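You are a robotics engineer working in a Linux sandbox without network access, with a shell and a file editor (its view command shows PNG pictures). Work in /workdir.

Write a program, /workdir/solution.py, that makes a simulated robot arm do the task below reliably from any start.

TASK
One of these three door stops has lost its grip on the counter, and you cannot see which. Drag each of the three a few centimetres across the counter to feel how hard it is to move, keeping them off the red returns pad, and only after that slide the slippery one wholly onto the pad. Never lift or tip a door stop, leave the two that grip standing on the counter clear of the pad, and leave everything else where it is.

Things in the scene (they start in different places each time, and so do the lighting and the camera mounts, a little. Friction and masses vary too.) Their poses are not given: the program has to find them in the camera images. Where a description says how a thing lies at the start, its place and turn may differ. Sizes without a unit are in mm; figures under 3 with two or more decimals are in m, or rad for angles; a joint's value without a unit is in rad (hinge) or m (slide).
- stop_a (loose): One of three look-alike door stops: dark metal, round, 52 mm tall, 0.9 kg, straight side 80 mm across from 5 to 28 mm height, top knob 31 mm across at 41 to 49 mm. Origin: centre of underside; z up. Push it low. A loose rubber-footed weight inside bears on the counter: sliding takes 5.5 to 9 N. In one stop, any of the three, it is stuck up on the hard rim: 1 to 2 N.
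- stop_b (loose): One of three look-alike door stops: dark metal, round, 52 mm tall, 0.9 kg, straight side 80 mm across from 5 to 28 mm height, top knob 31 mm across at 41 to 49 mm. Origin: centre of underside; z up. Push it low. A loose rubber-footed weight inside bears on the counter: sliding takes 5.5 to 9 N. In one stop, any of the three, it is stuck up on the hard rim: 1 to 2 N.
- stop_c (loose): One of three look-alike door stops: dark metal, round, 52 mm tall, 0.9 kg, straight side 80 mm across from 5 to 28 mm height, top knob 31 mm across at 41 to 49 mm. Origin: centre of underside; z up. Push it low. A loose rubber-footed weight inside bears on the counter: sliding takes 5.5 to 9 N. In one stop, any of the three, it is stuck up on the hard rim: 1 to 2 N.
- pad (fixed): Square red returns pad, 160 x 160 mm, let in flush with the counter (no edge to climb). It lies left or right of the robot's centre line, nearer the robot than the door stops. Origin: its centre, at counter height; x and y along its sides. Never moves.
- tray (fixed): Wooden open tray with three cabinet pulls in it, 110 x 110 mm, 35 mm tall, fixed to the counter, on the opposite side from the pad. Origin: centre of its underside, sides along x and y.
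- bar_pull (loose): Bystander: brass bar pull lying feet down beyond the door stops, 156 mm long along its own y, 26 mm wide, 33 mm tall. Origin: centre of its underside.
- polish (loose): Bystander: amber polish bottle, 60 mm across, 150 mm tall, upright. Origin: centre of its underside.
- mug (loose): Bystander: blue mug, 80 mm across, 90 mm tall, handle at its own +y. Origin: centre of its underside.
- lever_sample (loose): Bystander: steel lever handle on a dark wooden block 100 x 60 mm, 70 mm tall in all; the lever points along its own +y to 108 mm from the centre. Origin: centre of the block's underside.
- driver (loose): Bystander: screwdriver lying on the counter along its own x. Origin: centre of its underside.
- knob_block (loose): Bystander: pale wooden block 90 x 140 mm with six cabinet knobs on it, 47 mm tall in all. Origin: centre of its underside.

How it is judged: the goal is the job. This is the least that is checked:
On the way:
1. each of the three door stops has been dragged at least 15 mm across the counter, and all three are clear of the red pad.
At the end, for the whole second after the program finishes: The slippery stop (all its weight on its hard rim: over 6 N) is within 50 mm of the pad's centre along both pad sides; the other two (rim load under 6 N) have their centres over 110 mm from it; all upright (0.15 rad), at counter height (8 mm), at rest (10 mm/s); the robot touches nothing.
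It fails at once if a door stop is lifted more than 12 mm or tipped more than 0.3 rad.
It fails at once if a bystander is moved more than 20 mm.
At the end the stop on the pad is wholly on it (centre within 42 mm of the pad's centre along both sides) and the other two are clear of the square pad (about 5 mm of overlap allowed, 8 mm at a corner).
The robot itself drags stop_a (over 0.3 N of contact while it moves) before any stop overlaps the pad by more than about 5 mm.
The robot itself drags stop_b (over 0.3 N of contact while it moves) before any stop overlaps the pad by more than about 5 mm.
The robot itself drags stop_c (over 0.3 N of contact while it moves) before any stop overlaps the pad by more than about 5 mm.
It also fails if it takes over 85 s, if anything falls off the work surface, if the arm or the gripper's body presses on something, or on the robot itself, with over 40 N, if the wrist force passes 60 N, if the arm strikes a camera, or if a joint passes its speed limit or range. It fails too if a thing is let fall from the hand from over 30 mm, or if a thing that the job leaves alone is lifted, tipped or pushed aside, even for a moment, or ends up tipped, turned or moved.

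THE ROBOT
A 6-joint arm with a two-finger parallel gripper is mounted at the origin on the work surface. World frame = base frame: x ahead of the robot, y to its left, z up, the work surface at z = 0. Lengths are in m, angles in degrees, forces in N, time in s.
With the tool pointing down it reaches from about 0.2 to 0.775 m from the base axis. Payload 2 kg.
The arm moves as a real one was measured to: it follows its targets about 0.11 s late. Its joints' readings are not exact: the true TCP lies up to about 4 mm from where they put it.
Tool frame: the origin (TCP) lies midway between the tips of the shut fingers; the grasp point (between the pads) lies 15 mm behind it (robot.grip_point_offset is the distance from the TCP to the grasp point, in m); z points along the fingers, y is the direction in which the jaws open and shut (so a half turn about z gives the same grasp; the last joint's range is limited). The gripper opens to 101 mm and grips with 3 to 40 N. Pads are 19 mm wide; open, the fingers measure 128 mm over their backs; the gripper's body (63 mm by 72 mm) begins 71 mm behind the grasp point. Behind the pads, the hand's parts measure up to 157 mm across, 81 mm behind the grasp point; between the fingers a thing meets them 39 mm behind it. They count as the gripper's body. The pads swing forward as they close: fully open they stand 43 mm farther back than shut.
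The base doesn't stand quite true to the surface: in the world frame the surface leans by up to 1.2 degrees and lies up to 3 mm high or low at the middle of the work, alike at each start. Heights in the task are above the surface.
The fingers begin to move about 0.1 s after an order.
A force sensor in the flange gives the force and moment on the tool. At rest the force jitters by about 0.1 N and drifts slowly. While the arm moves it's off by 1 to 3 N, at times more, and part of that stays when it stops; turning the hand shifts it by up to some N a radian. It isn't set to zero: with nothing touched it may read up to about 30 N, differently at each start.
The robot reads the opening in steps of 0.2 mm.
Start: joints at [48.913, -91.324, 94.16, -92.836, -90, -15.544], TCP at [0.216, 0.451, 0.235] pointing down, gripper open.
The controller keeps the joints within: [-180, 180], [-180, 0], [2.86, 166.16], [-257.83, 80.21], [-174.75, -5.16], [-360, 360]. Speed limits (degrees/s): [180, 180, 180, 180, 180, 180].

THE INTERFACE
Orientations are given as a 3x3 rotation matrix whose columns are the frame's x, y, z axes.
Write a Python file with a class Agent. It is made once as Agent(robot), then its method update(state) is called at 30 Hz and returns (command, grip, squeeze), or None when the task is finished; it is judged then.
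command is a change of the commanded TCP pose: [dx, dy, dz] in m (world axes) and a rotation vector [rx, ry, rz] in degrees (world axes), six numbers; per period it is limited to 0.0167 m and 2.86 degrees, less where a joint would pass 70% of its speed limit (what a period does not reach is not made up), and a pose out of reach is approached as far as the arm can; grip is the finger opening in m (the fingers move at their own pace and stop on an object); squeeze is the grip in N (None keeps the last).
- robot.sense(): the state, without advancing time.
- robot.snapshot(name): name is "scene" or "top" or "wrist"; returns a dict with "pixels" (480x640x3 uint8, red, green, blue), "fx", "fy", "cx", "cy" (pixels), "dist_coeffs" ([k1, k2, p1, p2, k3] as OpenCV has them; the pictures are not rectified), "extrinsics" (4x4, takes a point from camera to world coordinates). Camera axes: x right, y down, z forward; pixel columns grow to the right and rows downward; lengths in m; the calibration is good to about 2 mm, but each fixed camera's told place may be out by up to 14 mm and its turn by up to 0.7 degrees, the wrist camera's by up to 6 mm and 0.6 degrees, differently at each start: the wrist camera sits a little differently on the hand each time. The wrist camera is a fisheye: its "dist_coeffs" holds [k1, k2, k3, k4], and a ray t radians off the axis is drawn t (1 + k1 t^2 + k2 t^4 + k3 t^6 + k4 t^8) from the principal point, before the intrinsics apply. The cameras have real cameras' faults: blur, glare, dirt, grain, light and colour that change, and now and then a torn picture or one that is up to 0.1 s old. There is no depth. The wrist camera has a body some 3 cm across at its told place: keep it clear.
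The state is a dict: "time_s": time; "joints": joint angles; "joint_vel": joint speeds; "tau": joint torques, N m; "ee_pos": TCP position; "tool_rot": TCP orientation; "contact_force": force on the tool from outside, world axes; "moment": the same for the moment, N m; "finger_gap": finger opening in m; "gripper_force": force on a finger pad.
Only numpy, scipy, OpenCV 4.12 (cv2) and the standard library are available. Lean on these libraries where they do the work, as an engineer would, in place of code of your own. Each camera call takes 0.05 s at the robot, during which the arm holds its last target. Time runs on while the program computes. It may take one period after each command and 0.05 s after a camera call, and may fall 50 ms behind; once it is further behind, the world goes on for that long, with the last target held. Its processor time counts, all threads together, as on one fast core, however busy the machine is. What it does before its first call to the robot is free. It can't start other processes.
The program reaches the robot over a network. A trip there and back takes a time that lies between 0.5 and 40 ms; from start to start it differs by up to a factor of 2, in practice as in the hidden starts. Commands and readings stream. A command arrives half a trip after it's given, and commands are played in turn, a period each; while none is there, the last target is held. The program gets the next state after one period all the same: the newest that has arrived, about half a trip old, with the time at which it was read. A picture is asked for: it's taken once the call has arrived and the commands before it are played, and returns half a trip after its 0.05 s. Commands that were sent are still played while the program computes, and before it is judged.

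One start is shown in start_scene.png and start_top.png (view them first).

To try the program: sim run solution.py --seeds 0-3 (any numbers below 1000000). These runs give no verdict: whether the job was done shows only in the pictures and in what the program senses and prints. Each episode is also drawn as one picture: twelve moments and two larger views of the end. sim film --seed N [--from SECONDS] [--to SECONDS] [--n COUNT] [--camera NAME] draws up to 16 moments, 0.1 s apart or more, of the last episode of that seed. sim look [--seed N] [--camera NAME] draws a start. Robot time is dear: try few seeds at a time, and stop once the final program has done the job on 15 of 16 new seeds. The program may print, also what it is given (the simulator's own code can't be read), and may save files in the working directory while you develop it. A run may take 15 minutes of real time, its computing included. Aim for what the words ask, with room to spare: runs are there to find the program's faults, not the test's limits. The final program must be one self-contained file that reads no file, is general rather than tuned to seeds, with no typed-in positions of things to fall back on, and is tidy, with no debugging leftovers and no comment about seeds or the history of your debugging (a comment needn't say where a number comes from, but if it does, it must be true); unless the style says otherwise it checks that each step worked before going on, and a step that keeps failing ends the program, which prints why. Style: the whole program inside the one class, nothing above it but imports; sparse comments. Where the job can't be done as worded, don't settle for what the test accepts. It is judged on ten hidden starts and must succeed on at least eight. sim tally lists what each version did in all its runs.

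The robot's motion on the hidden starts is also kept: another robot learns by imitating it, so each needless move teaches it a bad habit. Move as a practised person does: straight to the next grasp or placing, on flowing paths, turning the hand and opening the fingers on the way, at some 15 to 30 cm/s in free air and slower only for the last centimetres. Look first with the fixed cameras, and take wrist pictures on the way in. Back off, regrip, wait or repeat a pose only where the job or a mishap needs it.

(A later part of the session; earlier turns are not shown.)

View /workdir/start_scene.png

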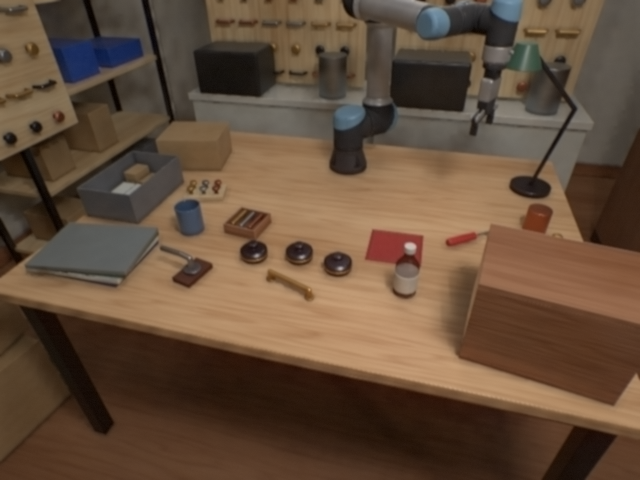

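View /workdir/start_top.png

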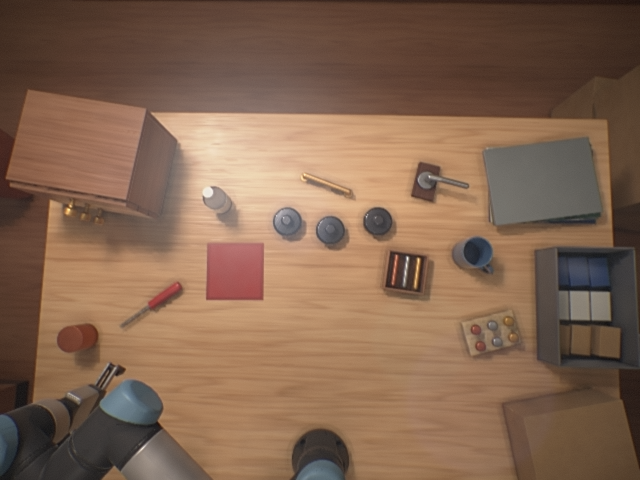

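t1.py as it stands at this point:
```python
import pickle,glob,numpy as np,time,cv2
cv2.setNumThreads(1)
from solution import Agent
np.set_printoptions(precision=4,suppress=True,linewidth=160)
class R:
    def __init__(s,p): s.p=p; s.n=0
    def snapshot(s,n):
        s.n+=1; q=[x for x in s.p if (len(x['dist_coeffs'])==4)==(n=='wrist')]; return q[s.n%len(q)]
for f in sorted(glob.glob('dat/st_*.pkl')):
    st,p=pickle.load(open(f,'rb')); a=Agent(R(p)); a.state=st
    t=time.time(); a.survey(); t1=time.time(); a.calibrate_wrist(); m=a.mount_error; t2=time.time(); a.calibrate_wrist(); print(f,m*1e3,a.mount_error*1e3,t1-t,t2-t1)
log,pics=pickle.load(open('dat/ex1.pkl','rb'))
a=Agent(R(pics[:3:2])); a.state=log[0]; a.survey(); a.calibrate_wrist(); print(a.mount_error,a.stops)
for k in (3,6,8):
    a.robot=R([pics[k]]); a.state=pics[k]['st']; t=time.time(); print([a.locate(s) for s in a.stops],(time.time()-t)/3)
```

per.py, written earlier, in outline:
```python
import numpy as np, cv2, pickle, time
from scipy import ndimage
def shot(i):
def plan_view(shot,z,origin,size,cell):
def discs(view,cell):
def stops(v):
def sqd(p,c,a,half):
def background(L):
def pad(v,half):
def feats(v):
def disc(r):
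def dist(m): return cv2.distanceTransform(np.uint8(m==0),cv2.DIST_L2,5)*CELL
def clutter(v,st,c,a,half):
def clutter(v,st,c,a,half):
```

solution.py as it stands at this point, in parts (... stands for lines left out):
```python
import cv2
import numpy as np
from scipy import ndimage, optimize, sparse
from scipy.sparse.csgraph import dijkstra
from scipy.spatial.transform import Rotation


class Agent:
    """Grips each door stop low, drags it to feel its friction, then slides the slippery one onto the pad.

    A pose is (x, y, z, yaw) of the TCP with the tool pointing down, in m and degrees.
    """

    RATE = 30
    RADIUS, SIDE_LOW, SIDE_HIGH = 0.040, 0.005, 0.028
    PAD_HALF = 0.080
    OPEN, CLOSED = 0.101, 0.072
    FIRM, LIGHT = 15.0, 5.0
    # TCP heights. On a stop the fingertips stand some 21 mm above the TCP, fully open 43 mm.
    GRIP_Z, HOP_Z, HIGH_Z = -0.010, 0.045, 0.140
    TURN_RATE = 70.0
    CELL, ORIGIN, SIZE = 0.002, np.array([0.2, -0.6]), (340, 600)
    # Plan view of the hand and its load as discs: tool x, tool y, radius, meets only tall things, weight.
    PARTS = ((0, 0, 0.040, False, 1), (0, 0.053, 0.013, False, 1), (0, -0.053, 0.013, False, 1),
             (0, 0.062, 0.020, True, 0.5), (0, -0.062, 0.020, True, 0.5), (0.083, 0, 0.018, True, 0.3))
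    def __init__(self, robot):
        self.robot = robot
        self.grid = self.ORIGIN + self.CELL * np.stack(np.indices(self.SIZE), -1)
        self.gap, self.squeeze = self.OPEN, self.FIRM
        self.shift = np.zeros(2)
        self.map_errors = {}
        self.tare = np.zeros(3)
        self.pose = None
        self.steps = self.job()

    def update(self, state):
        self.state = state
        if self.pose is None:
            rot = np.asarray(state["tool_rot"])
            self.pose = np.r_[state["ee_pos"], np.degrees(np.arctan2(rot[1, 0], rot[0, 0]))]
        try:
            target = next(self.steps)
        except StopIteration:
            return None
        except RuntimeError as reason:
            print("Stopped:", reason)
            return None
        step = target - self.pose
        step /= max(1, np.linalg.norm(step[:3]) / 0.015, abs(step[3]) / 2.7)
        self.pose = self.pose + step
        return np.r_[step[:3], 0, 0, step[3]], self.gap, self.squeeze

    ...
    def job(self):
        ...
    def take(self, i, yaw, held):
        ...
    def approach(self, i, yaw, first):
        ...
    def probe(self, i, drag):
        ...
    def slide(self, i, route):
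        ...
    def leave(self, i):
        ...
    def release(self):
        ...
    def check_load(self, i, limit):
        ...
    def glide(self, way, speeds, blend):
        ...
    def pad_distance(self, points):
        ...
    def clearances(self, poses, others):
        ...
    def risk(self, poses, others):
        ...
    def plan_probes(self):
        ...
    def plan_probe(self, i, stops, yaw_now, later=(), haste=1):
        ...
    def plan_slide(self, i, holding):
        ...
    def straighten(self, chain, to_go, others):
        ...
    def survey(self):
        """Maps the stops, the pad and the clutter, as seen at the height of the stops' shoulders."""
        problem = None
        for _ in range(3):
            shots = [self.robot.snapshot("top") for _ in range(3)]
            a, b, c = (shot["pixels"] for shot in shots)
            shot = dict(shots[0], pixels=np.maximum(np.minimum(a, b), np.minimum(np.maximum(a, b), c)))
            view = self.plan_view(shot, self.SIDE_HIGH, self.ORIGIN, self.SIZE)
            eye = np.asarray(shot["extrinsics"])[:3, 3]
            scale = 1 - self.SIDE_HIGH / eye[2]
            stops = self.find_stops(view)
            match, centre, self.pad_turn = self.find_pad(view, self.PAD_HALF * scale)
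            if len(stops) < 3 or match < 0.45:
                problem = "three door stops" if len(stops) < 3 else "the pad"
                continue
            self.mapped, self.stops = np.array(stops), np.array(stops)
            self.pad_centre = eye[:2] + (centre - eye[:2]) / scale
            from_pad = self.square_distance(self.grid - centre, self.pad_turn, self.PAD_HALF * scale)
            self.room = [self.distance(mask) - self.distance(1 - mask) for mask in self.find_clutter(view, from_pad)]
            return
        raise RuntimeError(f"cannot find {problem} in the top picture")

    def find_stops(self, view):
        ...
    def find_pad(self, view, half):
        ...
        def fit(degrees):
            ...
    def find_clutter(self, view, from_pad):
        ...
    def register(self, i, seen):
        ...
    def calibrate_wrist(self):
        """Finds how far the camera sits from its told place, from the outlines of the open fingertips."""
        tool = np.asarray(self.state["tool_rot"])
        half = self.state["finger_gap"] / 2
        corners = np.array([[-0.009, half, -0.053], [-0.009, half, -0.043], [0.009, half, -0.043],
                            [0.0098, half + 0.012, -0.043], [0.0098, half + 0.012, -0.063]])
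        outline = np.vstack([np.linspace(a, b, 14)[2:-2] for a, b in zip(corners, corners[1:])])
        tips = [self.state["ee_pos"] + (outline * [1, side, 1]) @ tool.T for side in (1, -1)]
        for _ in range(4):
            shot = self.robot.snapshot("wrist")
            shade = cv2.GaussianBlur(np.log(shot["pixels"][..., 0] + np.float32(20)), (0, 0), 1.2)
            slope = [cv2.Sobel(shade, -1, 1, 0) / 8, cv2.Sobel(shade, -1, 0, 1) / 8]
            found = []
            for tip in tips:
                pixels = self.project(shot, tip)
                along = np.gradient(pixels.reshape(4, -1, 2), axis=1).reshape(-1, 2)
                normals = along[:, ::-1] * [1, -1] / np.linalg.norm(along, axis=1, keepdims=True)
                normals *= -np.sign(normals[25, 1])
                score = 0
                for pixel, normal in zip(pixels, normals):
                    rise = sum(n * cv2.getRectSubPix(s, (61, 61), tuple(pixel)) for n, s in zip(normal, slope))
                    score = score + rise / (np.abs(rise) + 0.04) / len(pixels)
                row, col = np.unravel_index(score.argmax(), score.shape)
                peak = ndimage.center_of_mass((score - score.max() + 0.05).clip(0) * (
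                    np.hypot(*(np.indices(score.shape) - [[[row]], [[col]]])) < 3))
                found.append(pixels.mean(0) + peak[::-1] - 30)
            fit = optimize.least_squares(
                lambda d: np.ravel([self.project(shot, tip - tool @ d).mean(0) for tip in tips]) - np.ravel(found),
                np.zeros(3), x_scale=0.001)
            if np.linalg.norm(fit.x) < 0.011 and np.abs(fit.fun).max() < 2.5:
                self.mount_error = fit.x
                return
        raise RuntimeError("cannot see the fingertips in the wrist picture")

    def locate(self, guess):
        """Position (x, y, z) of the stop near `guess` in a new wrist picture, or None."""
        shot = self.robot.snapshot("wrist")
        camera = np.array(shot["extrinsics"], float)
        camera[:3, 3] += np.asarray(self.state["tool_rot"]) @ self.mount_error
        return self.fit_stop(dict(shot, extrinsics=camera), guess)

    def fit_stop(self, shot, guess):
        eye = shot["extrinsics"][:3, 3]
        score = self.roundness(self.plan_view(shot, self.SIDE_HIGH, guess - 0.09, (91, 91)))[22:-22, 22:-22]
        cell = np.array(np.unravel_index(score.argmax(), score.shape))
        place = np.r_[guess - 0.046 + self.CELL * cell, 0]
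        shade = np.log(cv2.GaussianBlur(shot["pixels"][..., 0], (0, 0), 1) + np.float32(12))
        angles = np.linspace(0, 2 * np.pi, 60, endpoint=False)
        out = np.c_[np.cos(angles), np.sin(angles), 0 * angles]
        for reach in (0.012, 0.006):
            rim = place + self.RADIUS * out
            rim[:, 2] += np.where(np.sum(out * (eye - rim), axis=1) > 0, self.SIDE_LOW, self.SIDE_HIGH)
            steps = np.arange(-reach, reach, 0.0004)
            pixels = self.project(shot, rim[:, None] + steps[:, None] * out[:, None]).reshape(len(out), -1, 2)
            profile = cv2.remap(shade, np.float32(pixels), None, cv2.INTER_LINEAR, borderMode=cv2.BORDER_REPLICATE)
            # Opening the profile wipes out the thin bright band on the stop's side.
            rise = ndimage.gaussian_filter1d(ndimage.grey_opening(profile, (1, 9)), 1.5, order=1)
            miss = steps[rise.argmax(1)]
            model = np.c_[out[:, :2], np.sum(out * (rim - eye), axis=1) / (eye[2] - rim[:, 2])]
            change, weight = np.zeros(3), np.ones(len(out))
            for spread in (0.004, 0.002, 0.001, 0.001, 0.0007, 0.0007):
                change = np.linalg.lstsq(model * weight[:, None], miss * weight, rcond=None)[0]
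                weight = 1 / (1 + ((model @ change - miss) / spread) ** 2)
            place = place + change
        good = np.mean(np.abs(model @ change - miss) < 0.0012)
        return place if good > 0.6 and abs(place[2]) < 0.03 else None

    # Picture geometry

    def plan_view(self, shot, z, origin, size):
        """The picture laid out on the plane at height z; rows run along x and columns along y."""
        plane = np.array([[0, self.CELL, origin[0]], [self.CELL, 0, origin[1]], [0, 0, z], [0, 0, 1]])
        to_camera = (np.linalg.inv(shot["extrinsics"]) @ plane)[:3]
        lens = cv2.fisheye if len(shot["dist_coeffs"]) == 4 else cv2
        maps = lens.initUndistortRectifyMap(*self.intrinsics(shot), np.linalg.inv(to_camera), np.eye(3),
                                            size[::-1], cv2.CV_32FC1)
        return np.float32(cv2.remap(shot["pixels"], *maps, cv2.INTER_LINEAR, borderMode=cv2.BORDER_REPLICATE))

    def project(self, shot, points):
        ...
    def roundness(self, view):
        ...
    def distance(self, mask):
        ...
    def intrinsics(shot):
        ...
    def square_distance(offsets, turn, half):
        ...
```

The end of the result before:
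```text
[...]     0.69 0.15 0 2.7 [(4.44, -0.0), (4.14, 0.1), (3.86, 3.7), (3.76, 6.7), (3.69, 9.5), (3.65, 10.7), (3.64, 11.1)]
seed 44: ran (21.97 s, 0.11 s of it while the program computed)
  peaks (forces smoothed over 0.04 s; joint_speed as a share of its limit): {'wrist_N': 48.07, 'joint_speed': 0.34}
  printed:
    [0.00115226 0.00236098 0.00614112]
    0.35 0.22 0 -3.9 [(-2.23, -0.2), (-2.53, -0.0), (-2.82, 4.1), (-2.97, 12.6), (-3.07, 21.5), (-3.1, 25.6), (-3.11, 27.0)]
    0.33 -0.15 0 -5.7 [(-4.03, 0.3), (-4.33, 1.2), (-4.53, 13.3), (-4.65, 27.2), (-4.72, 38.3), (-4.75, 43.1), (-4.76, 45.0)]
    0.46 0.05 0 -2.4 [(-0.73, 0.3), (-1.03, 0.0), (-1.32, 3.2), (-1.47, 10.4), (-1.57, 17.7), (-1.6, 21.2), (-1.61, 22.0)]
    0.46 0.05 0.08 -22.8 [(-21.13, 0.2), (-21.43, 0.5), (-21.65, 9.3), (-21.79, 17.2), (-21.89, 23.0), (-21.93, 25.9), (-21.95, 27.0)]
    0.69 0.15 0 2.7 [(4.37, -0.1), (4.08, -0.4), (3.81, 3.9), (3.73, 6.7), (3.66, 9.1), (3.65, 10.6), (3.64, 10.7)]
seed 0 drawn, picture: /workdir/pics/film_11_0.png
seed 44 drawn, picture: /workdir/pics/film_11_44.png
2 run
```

```bash
cd /workdir; sed -i 's/shade = cv2.GaussianBlur(np.log(shot\["pixels"\]\[..., 0\] + np.float32(20)), (0, 0), 1.2)/shade = cv2.GaussianBlur(np.float32(shot["pixels"][..., 0]), (0, 0), 1.2)/; s/rise \/ (np.abs(rise) + 0.04)/rise \/ (np.abs(rise) + 6)/; s/shade = np.log(cv2.GaussianBlur(shot\["pixels"\]\[..., 0\], (0, 0), 1) + np.float32(12))/shade = cv2.GaussianBlur(np.float32(shot["pixels"][..., 0]), (0, 0), 1)/' solution.py
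cat >> t1.py <<'E'
ims=[]
for k,i in ((3,1),(3,2),(3,0),(6,1),(6,0),(8,1)):
    a.robot=R([pics[k]]); a.state=pics[k]['st']; p=a.locate(a.stops[i]); 
    if p is None: p=np.r_[a.stops[i],0]
    sh=dict(pics[k]); E=sh['extrinsics'].copy(); E[:3,3]+=a.state['tool_rot']@a.mount_error; sh['extrinsics']=E
    an=np.linspace(0,6.28,40); c=np.int32(a.project(sh,p+[0,0,.02])[0])-100; c=np.clip(c,0,[440,280])
    im=cv2.resize(sh['pixels'][c[1]:c[1]+200,c[0]:c[0]+200,::-1],None,fx=3,fy=3,interpolation=cv2.INTER_CUBIC)
    for r,z,col in((.04,.028,(0,255,0)),(.04,.005,(0,0,255)),(.0155,.049,(255,0,0))):
        for q in a.project(sh,p+np.c_[r*np.cos(an),r*np.sin(an),z+0*an]): cv2.circle(im,tuple(np.int32((q-c+.5)*3).tolist()),2,col,-1)
    ims.append(im)
cv2.imwrite('m.png',np.vstack([np.hstack(ims[:3]),np.hstack(ims[3:])]))
E
OMP_NUM_THREADS=1 python3 t1.py
python3 -c "
import numpy as np
P=np.array([[.35,.22,-2.7],[.33,-.15,-4.28],[.46,.05,-1.23],[.69,.15,4.05]]);A=np.c_[np.ones(4),P[:,0]-.5,P[:,1]];x=np.linalg.lstsq(A,P[:,2])[0];print(x,A@x-P[:,2])"
```

View /workdir/m.png

```text
dat/st_189630.pkl [-0.1267 -1.6299 -1.4772] [-0.1328 -1.6233 -1.4538] 0.1668834686279297 0.008741378784179688
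dat/st_24132.pkl [2.9919 2.5787 3.39  ] [2.9908 2.5795 3.3926] 0.13635826110839844 0.0076847076416015625
dat/st_3258.pkl [1.9473 0.7935 3.9132] [1.9487 0.7953 3.9149] 0.13414239883422852 0.007371664047241211
dat/st_37081.pkl [-3.5392 -2.8038  0.2256] [-3.5427 -2.803   0.2264] 0.1321244239807129 0.007246971130371094
dat/st_45141.pkl [0.7097 0.2502 3.7672] [0.7095 0.2507 3.761 ] 0.1378180980682373 0.007931232452392578
dat/st_6270.pkl [ 5.342  -2.2336  2.274 ] [ 5.3424 -2.233   2.2667] 0.136552095413208 0.007186412811279297
dat/st_76185.pkl [ 0.0672 -1.4854  4.6809] [ 0.0669 -1.486   4.6788] 0.15387678146362305 0.007742404937744141
dat/st_84437.pkl [ 0.2777 -3.3163  6.5108] [ 0.2876 -3.3222  6.4923] 0.13041162490844727 0.00821828842163086
[ 0.0036 -0.0033  0.0051] [[ 0.604 -0.096]
 [ 0.59   0.026]
 [ 0.562  0.134]]
[array([ 0.5985, -0.1171, -0.0278]), array([ 0.5832,  0.0233, -0.0108]), array([ 0.5531,  0.1331, -0.0114])] 0.004212141036987305
[None, array([ 0.5861,  0.0215, -0.0103]), None] 0.00402077039082845
[None, array([ 0.5882,  0.023 , -0.0084]), None] 0.0040929317474365234
[-0.38807528 20.47072317  3.23082989] [-0.04790118 -0.0727227   0.18463728 -0.0640134 ]
```

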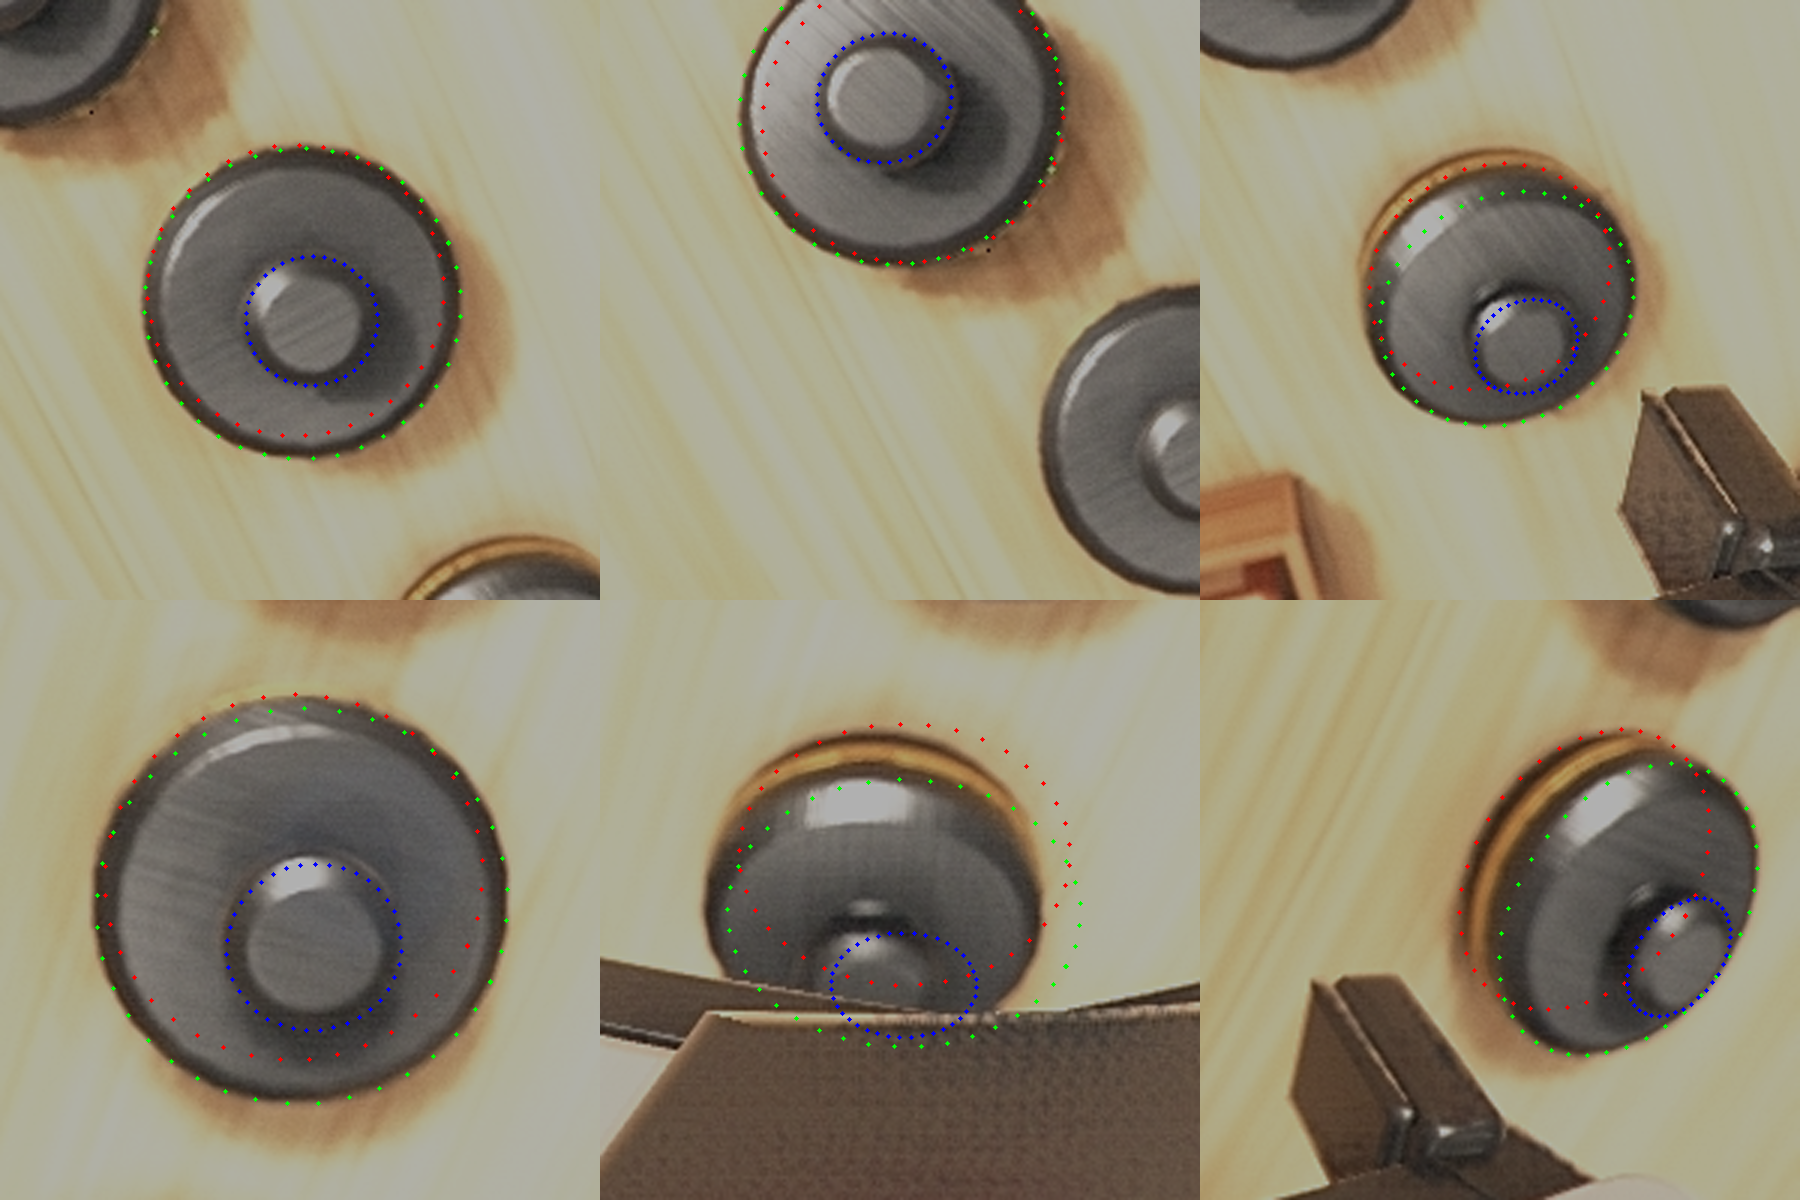

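```bash
cd /workdir; python3 - <<'E'
s=open('solution.py').read()
def rep(a,b):
    global s
    assert s.count(a)==1,a
    s=s.replace(a,b)
rep("A pose is (x, y, z, yaw) of the TCP with the tool pointing down, in m and degrees.","A pose is (x, y, height above the counter, yaw) of the TCP, in m and degrees, the tool square to the counter.")
rep("    RADIUS, SIDE_LOW, SIDE_HIGH = 0.040, 0.005, 0.028\n","    RADIUS, SHOULDER_RADIUS, SHOULDER_Z = 0.040, 0.039, 0.028\n    # The counter's z in the arm's readings as a x + b y + c, measured by touch.\n    COUNTER = np.array([0.0205, 0.0032, -0.0106])\n")
rep("some 21 mm","20 mm")
rep("""            self.pose = np.r_[state["ee_pos"], np.degrees(np.arctan2(rot[1, 0], rot[0, 0]))]
""","""            self.pose = np.r_[state["ee_pos"], np.degrees(np.arctan2(rot[1, 0], rot[0, 0]))]
            self.pose[2] -= self.counter(self.pose)
""")
rep("""        return np.r_[step[:3], 0, 0, step[3]], self.gap, self.squeeze
""","""        move = step[:3] + [0, 0, self.COUNTER[:2] @ step[:2]]
        lean = 0.1 * (np.degrees([self.COUNTER[1], -self.COUNTER[0], 0]) - self.lean)
        self.lean = self.lean + lean
        turn = Rotation.from_rotvec(self.lean, degrees=True).apply([0, 0, step[3]])
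        return np.r_[move, turn + lean], self.gap, self.squeeze

    def counter(self, point):
        return self.COUNTER @ [point[0], point[1], 1]
""")
rep("        self.tare = np.zeros(3)\n","        self.tare, self.lean = np.zeros(3), np.zeros(3)\n")
s=s.replace("self.SIDE_HIGH","self.SHOULDER_Z")
a=s.index("    def fit_stop"); b=s.index("    # Picture geometry")
s=s[:a]+'''    def fit_stop(self, shot, guess):
        eye = shot["extrinsics"][:3, 3]
        score = self.roundness(self.plan_view(shot, self.SHOULDER_Z, guess - 0.09, (91, 91)))[22:-22, 22:-22]
        cell = np.array(np.unravel_index(score.argmax(), score.shape))
        centre = np.r_[guess - 0.046 + self.CELL * cell, self.counter(guess) + self.SHOULDER_Z]
        shade = cv2.GaussianBlur(np.float32(shot["pixels"][..., 0]), (0, 0), 1)
        angles = np.linspace(0, 2 * np.pi, 90, endpoint=False)
        out = np.c_[np.cos(angles), np.sin(angles), 0 * angles]
        # The shoulder is the outline only where the camera cannot see the stop's side.
        out = out[out @ (eye - centre) < self.RADIUS + 0.005]
        for reach in (0.010, 0.004):
            rim, steps = centre + self.SHOULDER_RADIUS * out, np.arange(-reach, reach, 0.00025)
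            pixels = self.project(shot, rim[:, None] + steps[:, None] * out[:, None]).reshape(len(out), -1, 2)
            profile = cv2.remap(shade, np.float32(pixels), None, cv2.INTER_LINEAR, borderMode=cv2.BORDER_REPLICATE)
            rise = ndimage.gaussian_filter1d(profile, 2, order=1)
            miss = steps[(rise / (ndimage.minimum_filter1d(profile, 17) + 30)).argmax(1)]
            model = np.c_[out[:, :2], np.sum(out * (rim - eye), axis=1) / (eye[2] - rim[:, 2])]
            change, weight = np.zeros(3), np.ones(len(out))
            for spread in (0.004, 0.002, 0.001, 0.001, 0.0007, 0.0007):
                change = np.linalg.lstsq(model * weight[:, None], miss * weight, rcond=None)[0]
                weight = 1 / (1 + ((model @ change - miss) / spread) ** 2)
            centre = centre + change
        centre[2] -= self.counter(centre) + self.SHOULDER_Z
        good = np.mean(np.abs(model @ change - miss) < 0.001)
        return centre if good > 0.65 and abs(centre[2]) < 0.025 else None

'''+s[b:]
rep("""[self.CELL, 0, origin[1]], [0, 0, z], [0, 0, 1]])
""","""[self.CELL, 0, origin[1]], [0, 0, z], [0, 0, 1]])
        plane[2] += self.COUNTER @ plane[[0, 1, 3]]
""")
rep("on the plane at height z;","at height z above the counter;")
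open('solution.py','w').write(s)
E
OMP_NUM_THREADS=1 python3 t1.py | tail -3
cat > t2.py <<'E'
import pickle,glob,numpy as np,time,cv2,sys
cv2.setNumThreads(1)
from solution import Agent
from per import shot
np.set_printoptions(precision=1,suppress=True,linewidth=200)
class R:
    def __init__(s,p): s.p=p
    def snapshot(s,n): return s.p
ims=[]
for sd in eval(sys.argv[1]):
    a=Agent(R(shot(sd))); a.pose=np.array([.216,.451,.24,64.5]); a.survey()
    im=np.uint8(a.plan_view(shot(sd),.028,a.ORIGIN,a.SIZE))[...,::-1].copy()
    px=lambda p:tuple(int(x) for x in np.round((p[:2]-a.ORIGIN)/a.CELL)[::-1])
    def hand(p,col):
        c,s=np.cos(np.radians(p[2])),np.sin(np.radians(p[2]))
        for dx,dy,r,t,w in a.PARTS:
            if not t or dx: cv2.circle(im,px(p[:2]+[dx*c+dy*s,dx*s-dy*c]),int(r/a.CELL) if not dx else 3,col,1,cv2.LINE_AA)
    t=time.time(); plan=a.plan_probes(); t1=time.time()-t; o=[];mn=[]
    for i,yaw,d in plan:
        ps=np.array([[*(a.stops[i]+d*u),yaw] for u in (0,.5,1)]); c=a.clearances(ps,np.delete(a.stops,i,0)).min(1)*1e3; mn.append(c)
        hand(ps[0],(255,255,255)); cv2.arrowedLine(im,px(ps[0]),px(ps[2]),(0,255,255),2); a.stops[i]+=d; o.append(int(yaw))
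    padc=(a.pad_distance(a.stops).min()-.04)*1e3; sl=[]; ins=[]
    for n,(i,_,_) in enumerate(plan):
        a.pose=np.r_[a.stops[plan[2][0]],0,plan[2][1]]
        t=time.time()
        try: r=a.plan_slide(i,n==2)
        except RuntimeError as e: print(sd,e); continue
        t2=time.time()-t
        a.pose=np.insert(r[0],2,0); P=a.glide(np.insert(r[1:],2,0,axis=1),[.15]*(len(r)-1),.6)[:,[0,1,3]]
        sl.append(a.clearances(P,np.delete(a.stops,i,0)).min(1)*1e3); o.append((int(r[0,2]),int(r[-1,2]))); ins.append((-a.pad_distance(r[-1,:2])-.04)*1e3)
        col=[(255,0,0),(0,160,0),(255,0,255)][n]; cv2.polylines(im,[np.array([px(p) for p in P])],False,col,1,cv2.LINE_AA); hand(P[-1],col)
    f=lambda c:np.array([(m:=np.min(c,0))[0],m[1:3].min(),m[3:5].min(),m[5]])
    print(sd,'probe',f(mn),'pad %.0f'%padc,'slide',f(sl) if sl else None,'in %.0f'%min(ins or [0]),o,'%.2f %.2f'%(t1,t2))
    im=im[::-1,::-1][20:300,50:550].copy(); cv2.putText(im,str(sd),(3,15),0,.6,(0,0,0),2); ims.append(im)
ims=ims[:24]
cv2.imwrite('m.png',np.vstack([np.hstack(ims[i:i+4]) for i in range(0,len(ims),4)]))
E
OMP_NUM_THREADS=1 python3 t2.py "range(80)"
```

View /workdir/m.png

```text
[array([ 0.5968, -0.0991, -0.0041]), array([ 0.5831,  0.0253, -0.0032]), array([ 0.5543,  0.1309, -0.0023])] 0.0036965211232503257
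[None, array([ 0.5841,  0.0243, -0.0034]), None] 0.0037897427876790366
[None, array([ 0.586 ,  0.0236, -0.0071]), None] 0.003718137741088867
0 probe [ 31.6  34.5  57.5 113.5] pad 56 slide [ 20.   22.7  49.1 128.2] in 22 [64, 64, 64, (64, 64), (64, 64), (64, 64)] 0.02 0.02
1 probe [23.1 32.2 23.2 87.5] pad 39 slide [18.8 21.8 28.4 24. ] in 34 [84, 84, 84, (84, 84), (84, 84), (84, 84)] 0.02 0.03
2 probe [22.  29.3 45.9 45.5] pad 26 slide [21.2 22.5 43.5 71.9] in 35 [84, 84, 84, (84, 84), (69, 69), (84, 84)] 0.02 0.02
3 probe [31.1 30.2 26.8 14.8] pad 44 slide [21.7 20.1 13.2 25.6] in 33 [44, 44, 44, (104, 104), (44, 44), (44, 44)] 0.02 0.02
4 probe [25.9 21.4 23.2 32.8] pad 93 slide [16.5 21.4  6.4 32.8] in 33 [124, 124, 144, (144, 144), (144, 144), (144, 69)] 0.01 0.03
5 probe [27.5 29.  36.  17.6] pad 45 slide [23.8 17.  13.6 49.2] in 32 [124, 124, 124, (124, 124), (79, 79), (124, 124)] 0.01 0.02
6 probe [56.1 46.5 32.3 71.6] pad 40 slide [21.9 22.1 26.4 91.5] in 36 [64, 64, 64, (64, 64), (34, 34), (64, 64)] 0.02 0.03
7 probe [35.1 40.2 30.  39.9] pad 48 slide [34.3 21.1 18.8 39.5] in 33 [74, 74, 74, (74, 74), (74, 74), (74, 74)] 0.02 0.01
8 probe [31.3 24.8 38.  85.9] pad 54 slide [18.7 19.  40.  15.6] in 33 [64, 64, 64, (64, 64), (19, 19), (64, 64)] 0.02 0.03
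9 probe [28.  39.4 25.2 51.5] pad 33 slide [16.  23.7 26.7 63.1] in 34 [64, 64, 64, (-40, -40), (139, 139), (64, 64)] 0.02 0.01
10 probe [21.6 21.4 60.  54. ] pad 77 slide [23.  16.9 52.7 54. ] in 35 [74, 124, 124, (79, 79), (124, 124), (124, 124)] 0.02 0.01
11 probe [30.2 22.5 20.  12. ] pad 108 slide [-5.2 19.  12.  21.2] in 7 [34, 34, 34, (-55, 94), (94, 94), (34, 94)] 0.02 0.02
12 probe [20.3 33.7 26.4 23.2] pad 129 slide [26.  17.2 12.8 18. ] in 32 [54, 74, 74, (74, 74), (74, 74), (74, 74)] 0.01 0.02
13 probe [36.  28.2 36.8 19.2] pad 37 slide [24.8 19.9 32.7 25.6] in 32 [84, 84, 84, (144, 144), (84, 84), (84, 84)] 0.02 0.01
14 probe [52.6 39.  50.3 86. ] pad 112 slide [41.9 31.3 65.5 84. ] in 32 [64, 64, 64, (64, 64), (64, 64), (64, 64)] 0.02 0.02
15 probe [20.7 24.6 16.8 12.4] pad 92 slide [16.3 19.   8.  31.5] in 32 [104, 104, 104, (-30, -30), (104, 104), (104, 104)] 0.01 0.02
16 probe [ 20.7  30.8  23.9 113.1] pad 27 slide [21.5 24.3 23.6 41.5] in 33 [24, 24, 104, (149, 149), (119, 119), (104, 104)] 0.02 0.01
17 probe [25.9 33.  22.  35.6] pad 45 slide [10.  21.6 18.  22.4] in 35 [74, 74, 74, (-45, 0), (104, 104), (74, 89)] 0.02 0.02
18 probe [26.3 27.1 36.8 36. ] pad 26 slide [21.8 23.6 40.4 24.3] in 33 [74, 74, 74, (74, 74), (74, 74), (74, 74)] 0.02 0.02
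19 probe [34.4 31.8 26.7 63.1] pad 141 slide [19.4 23.7 16.8 19.2] in 33 [64, 74, 84, (69, 69), (54, 54), (84, 54)] 0.02 0.03
20 probe [49.9 37.3 25.9 47.2] pad 56 slide [27.3 25.1 37.6 32.4] in 32 [84, 84, 84, (84, 84), (99, 99), (84, 84)] 0.02 0.01
21 probe [38.2 33.  22.  47.6] pad 32 slide [23.2 20.2 17.2 47.6] in 34 [64, 64, 64, (64, 64), (109, 109), (64, 64)] 0.02 0.01
22 probe [42.  39.4 43.5 79.2] pad 28 slide [21.7 24.7 43.2 49.2] in 35 [64, 64, 64, (109, 109), (109, 109), (64, 64)] 0.02 0.01
23 probe [17.4 33.  22.8 44. ] pad 18 slide [17.1 16.7 20.8 32. ] in 32 [64, 64, 64, (169, 154), (64, 49), (64, 64)] 0.01 0.01
24 probe [40.3 36.3 52.7 34.7] pad 49 slide [18.3 17.3 18.  12. ] in 36 [64, 64, 64, (199, 199), (49, 49), (64, 49)] 0.02 0.03
25 probe [24.3 24.4 46.  55.1] pad 23 slide [14.9 21.8 37.9 43.9] in 34 [64, 74, 74, (74, 74), (74, 74), (74, 74)] 0.01 0.02
26 probe [33.1 33.7 30.  80. ] pad 52 slide [21.8 17.9 27.9 63.9] in 35 [74, 74, 74, (104, 104), (104, 104), (74, 74)] 0.02 0.01
27 probe [33.9 35.  25.2 32.7] pad 34 slide [19.3 24.8 31.9 21.2] in 36 [74, 74, 74, (-45, -45), (74, 74), (74, 74)] 0.01 0.01
28 probe [35.7 30.2 29.5 23.2] pad 31 slide [21.7 23.8 20.8 19.6] in 34 [44, 64, 64, (34, 34), (64, 64), (64, 64)] 0.01 0.02
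29 probe [ 32.3  28.6  40.7 121. ] pad 69 slide [ 42.6  20.4  40.7 103.4] in 35 [144, 134, 134, (134, 134), (134, 134), (134, 134)] 0.01 0.02
30 probe [ 22.   31.8  61.5 116. ] pad 37 slide [18.8 25.2 54.3 81.6] in 33 [4, 4, 4, (4, 4), (49, 49), (4, 4)] 0.02 0.03
31 probe [27.1 28.5 19.6 23.2] pad 33 slide [15.2 19.8 27.5 22. ] in 34 [94, 94, 94, (184, 124), (109, 109), (94, 94)] 0.02 0.01
32 there is no free way onto the pad
32 probe [38.3 38.1 22.3 99.9] pad 99 slide [27.5 21.6 12.  14.4] in 32 [64, 64, 64, (94, 94), (64, 79)] 0.01 0.02
33 probe [23.6 34.6 27.2 95.1] pad 34 slide [25.1 20.5  8.4 95.1] in 34 [124, 124, 124, (124, 124), (124, 124), (124, 94)] 0.01 0.03
34 probe [35.1 29.  66.3 18. ] pad 112 slide [31.6 23.  12.  53.1] in 35 [64, 64, 64, (94, 94), (94, 94), (64, 64)] 0.02 0.02
35 probe [ 26.3  21.   26.8 131. ] pad 41 slide [ 21.2  22.7  28.4 115. ] in 35 [44, 74, 74, (104, 104), (104, 104), (74, 74)] 0.02 0.01
36 probe [24.8 25.4 39.2 42. ] pad 41 slide [38.5 16.7 50.  62.3] in 33 [64, 44, 44, (44, 44), (44, 44), (44, 44)] 0.02 0.01
37 probe [27.9 32.6 25.2 29.2] pad 54 slide [20.3 26.  23.6 34.7] in 38 [14, 14, 14, (-45, -45), (-45, -45), (14, 29)] 0.02 0.02
38 probe [ 31.9  41.   49.9 124.2] pad 38 slide [22.5 25.2 51.2 95.5] in 33 [64, 64, 64, (64, 64), (64, 64), (64, 64)] 0.02 0.02
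39 probe [23.2 25.8 72.7 50. ] pad 42 slide [18.6 19.1 25.2  6.8] in 35 [124, 124, 124, (94, 94), (109, 109), (124, 124)] 0.02 0.02
40 probe [30.4 23.8 25.5 48. ] pad 46 slide [19.2 21.5 19.2 29.2] in 33 [34, 34, 54, (-5, -5), (54, 54), (54, 54)] 0.02 0.01
41 probe [19.5 22.2 20.8 58.8] pad 126 slide [12.1 27.  32.3 10.8] in 34 [14, 14, 14, (29, 29), (29, 29), (14, 29)] 0.02 0.03
42 probe [36.  33.4 30.8 60. ] pad 28 slide [21.5 21.9 19.2 20. ] in 30 [84, 84, 84, (-50, -50), (129, 129), (84, 84)] 0.02 0.01
43 probe [40.1 29.2 42.  28. ] pad 71 slide [20.5 34.1 42.  22. ] in 35 [44, 44, 44, (44, 44), (44, 44), (44, 44)] 0.01 0.03
44 probe [26.  31.8 56.8 99.8] pad 101 slide [28.8 15.6 17.2 99.5] in 37 [144, 144, 144, (144, 144), (144, 144), (144, 114)] 0.01 0.03
45 probe [34.1 33.  20.  48. ] pad 47 slide [11.7 16.8 26.8 16. ] in 37 [34, 44, 44, (134, 164), (44, 44), (44, 44)] 0.01 0.01
46 probe [30.  21.8 21.2 50.7] pad 71 slide [18.7 15.9 15.2 51.1] in 37 [44, 44, 44, (-30, -30), (44, 44), (44, 44)] 0.01 0.01
47 probe [48.3 44.5 33.2 83.5] pad 64 slide [34.5 21.3 33.9 59.5] in 32 [64, 64, 64, (64, 64), (94, 94), (64, 64)] 0.02 0.01
48 probe [ 36.   35.4  24.  112. ] pad 33 slide [22.8 19.7 48.  75.9] in 33 [64, 64, 64, (64, 64), (64, 64), (64, 64)] 0.01 0.02
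49 probe [24.4 25.  54.8 52. ] pad 63 slide [17.1 26.  42.  14.4] in 33 [134, 134, 134, (149, 149), (134, 134), (134, 134)] 0.02 0.01
50 probe [19.9 25.  34.3 92.8] pad 38 slide [22.  23.2 42.  73.5] in 32 [144, 144, 144, (144, 144), (144, 144), (144, 144)] 0.01 0.01
51 probe [34.  39.4 25.6 16.4] pad 38 slide [17.1 21.7 16.  68.8] in 36 [94, 94, 94, (-40, -40), (94, 94), (94, 94)] 0.02 0.01
52 probe [19.9 28.5 22.4 22. ] pad 66 slide [27.1 15.9 32.4 39.9] in 33 [64, 64, 74, (74, 74), (74, 74), (74, 74)] 0.02 0.01
53 probe [49.2 41.3 27.2 86. ] pad 50 slide [24.8 19.9 54.  97.9] in 35 [64, 64, 64, (-10, -10), (64, 64), (64, 64)] 0.01 0.01
54 probe [35.6 24.6 72.  51.5] pad 45 slide [21.3 20.8 72.  46.7] in 34 [64, 64, 64, (64, 64), (64, 64), (64, 64)] 0.02 0.02
55 probe [43.4 36.2 45.5 22.8] pad 113 slide [19.2 31.9 66.  12.8] in 33 [44, 44, 44, (44, 44), (44, 44), (44, 44)] 0.02 0.02
56 probe [34.3 23.  37.2 24. ] pad 78 slide [14.4 13.2  3.2 51.9] in 33 [134, 134, 134, (269, 269), (134, 134), (134, 134)] 0.01 0.01
57 probe [33.3 42.5 30.  41.9] pad 33 slide [22.5 17.2 34.7 47.9] in 31 [64, 64, 64, (64, 64), (94, 94), (64, 64)] 0.02 0.01
58 probe [23.6 39.3 72.  18.4] pad 31 slide [30.7 22.2 69.1 46. ] in 35 [104, 104, 104, (104, 104), (74, 74), (104, 104)] 0.02 0.02
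59 probe [31.4 36.5 29.2 99.5] pad 51 slide [10.8 22.1 29.2 77.9] in 32 [74, 74, 74, (74, 74), (59, 59), (74, 74)] 0.02 0.03
60 probe [32.  33.7 26.4 23.5] pad 49 slide [22.2 28.5 35.1 30.4] in 34 [94, 94, 94, (-25, -25), (94, 94), (94, 94)] 0.02 0.01
61 probe [36.1 32.6 22.  23.5] pad 33 slide [ 7.3 12.   9.6 46. ] in 34 [114, 114, 114, (-20, -20), (114, 114), (114, 114)] 0.01 0.01
62 probe [38.2 27.  28.8 38. ] pad 34 slide [22.7 21.2 50.  38. ] in 34 [84, 84, 84, (99, 99), (99, 99), (84, 84)] 0.02 0.01
63 probe [ 24.3  27.8  80.7 141.9] pad 81 slide [ 22.2  28.1  80.7 134.2] in 35 [124, 124, 124, (124, 124), (124, 124), (124, 124)] 0.01 0.01
64 probe [50.9 35.3 69.2 79.2] pad 40 slide [23.9 25.4 83.1 65.1] in 36 [64, 64, 64, (64, 64), (64, 64), (64, 64)] 0.01 0.02
65 probe [21.1 24.6 29.9 33.1] pad 47 slide [27.3 27.4 27.2 15.6] in 35 [34, 14, 14, (29, 29), (14, 14), (14, 14)] 0.01 0.01
66 probe [38.4 27.8 55.1 75.1] pad 71 slide [20.4 25.9 48.7 47.9] in 33 [104, 104, 104, (119, 119), (104, 104), (104, 104)] 0.01 0.01
67 probe [20.4 33.  18.8 22.4] pad 28 slide [13.5 13.8  5.6 16.4] in 23 [124, 124, 124, (214, 259), (124, 124), (124, 124)] 0.02 0.01
68 probe [ 48.1  29.   40.8 113.9] pad 21 slide [24.7 21.4 22.  33.2] in 33 [64, 64, 64, (-10, 4), (124, 124), (64, 94)] 0.02 0.01
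69 probe [32.  23.  25.2 22.8] pad 34 slide [20.9 22.3 14.8 32.3] in 34 [44, 44, 44, (119, 119), (44, 44), (44, 44)] 0.02 0.01
70 probe [26.7 25.4 33.2 43.2] pad 71 slide [25.7 20.4 19.2 41.6] in 37 [64, 64, 64, (64, 64), (109, 109), (64, 64)] 0.02 0.02
71 probe [44.6 39.3 25.1 95.1] pad 34 slide [22.6 20.7 26.7 49.9] in 38 [64, 64, 64, (124, 124), (94, 94), (64, 64)] 0.02 0.01
72 probe [ 37.5  37.4  27.2 110. ] pad 43 slide [22.9 20.1 35.2 44.3] in 35 [74, 74, 74, (-60, -60), (104, 104), (74, 74)] 0.02 0.01
73 probe [27.5 49.  60.8 23.2] pad 40 slide [27.4 19.1 44.7 23.2] in 32 [104, 104, 104, (104, 104), (104, 104), (104, 104)] 0.02 0.02
74 probe [40.6 37.8 26.  58.3] pad 27 slide [20.9 20.8 14.8 38.4] in 34 [64, 64, 64, (139, 139), (64, 64), (64, 64)] 0.02 0.02
75 probe [48.7 43.4 30.  24. ] pad 64 slide [25.  20.  14.4 86.3] in 36 [44, 44, 44, (-15, -15), (44, 44), (44, 44)] 0.02 0.01
76 probe [47.8 44.3 48.3 75.5] pad 33 slide [22.4 22.3 52.8 75.5] in 37 [64, 64, 64, (64, 64), (94, 94), (64, 64)] 0.01 0.01
77 probe [41.7 36.9 24.4 42.8] pad 32 slide [29.6 18.9 50.3 42.8] in 34 [64, 64, 64, (64, 64), (64, 64), (64, 64)] 0.01 0.01
78 probe [ 42.4  30.5  17.6 123.5] pad 74 slide [ 11.6  21.1  15.2 118. ] in 33 [74, 74, 74, (74, 74), (74, 74), (74, 59)] 0.02 0.03
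79 probe [ 22.   27.4  30.  124. ] pad 196 slide [17.6 18.7 15.6 23.6] in 19 [24, 64, 74, (74, 74), (74, 74), (74, 59)] 0.01 0.03
```

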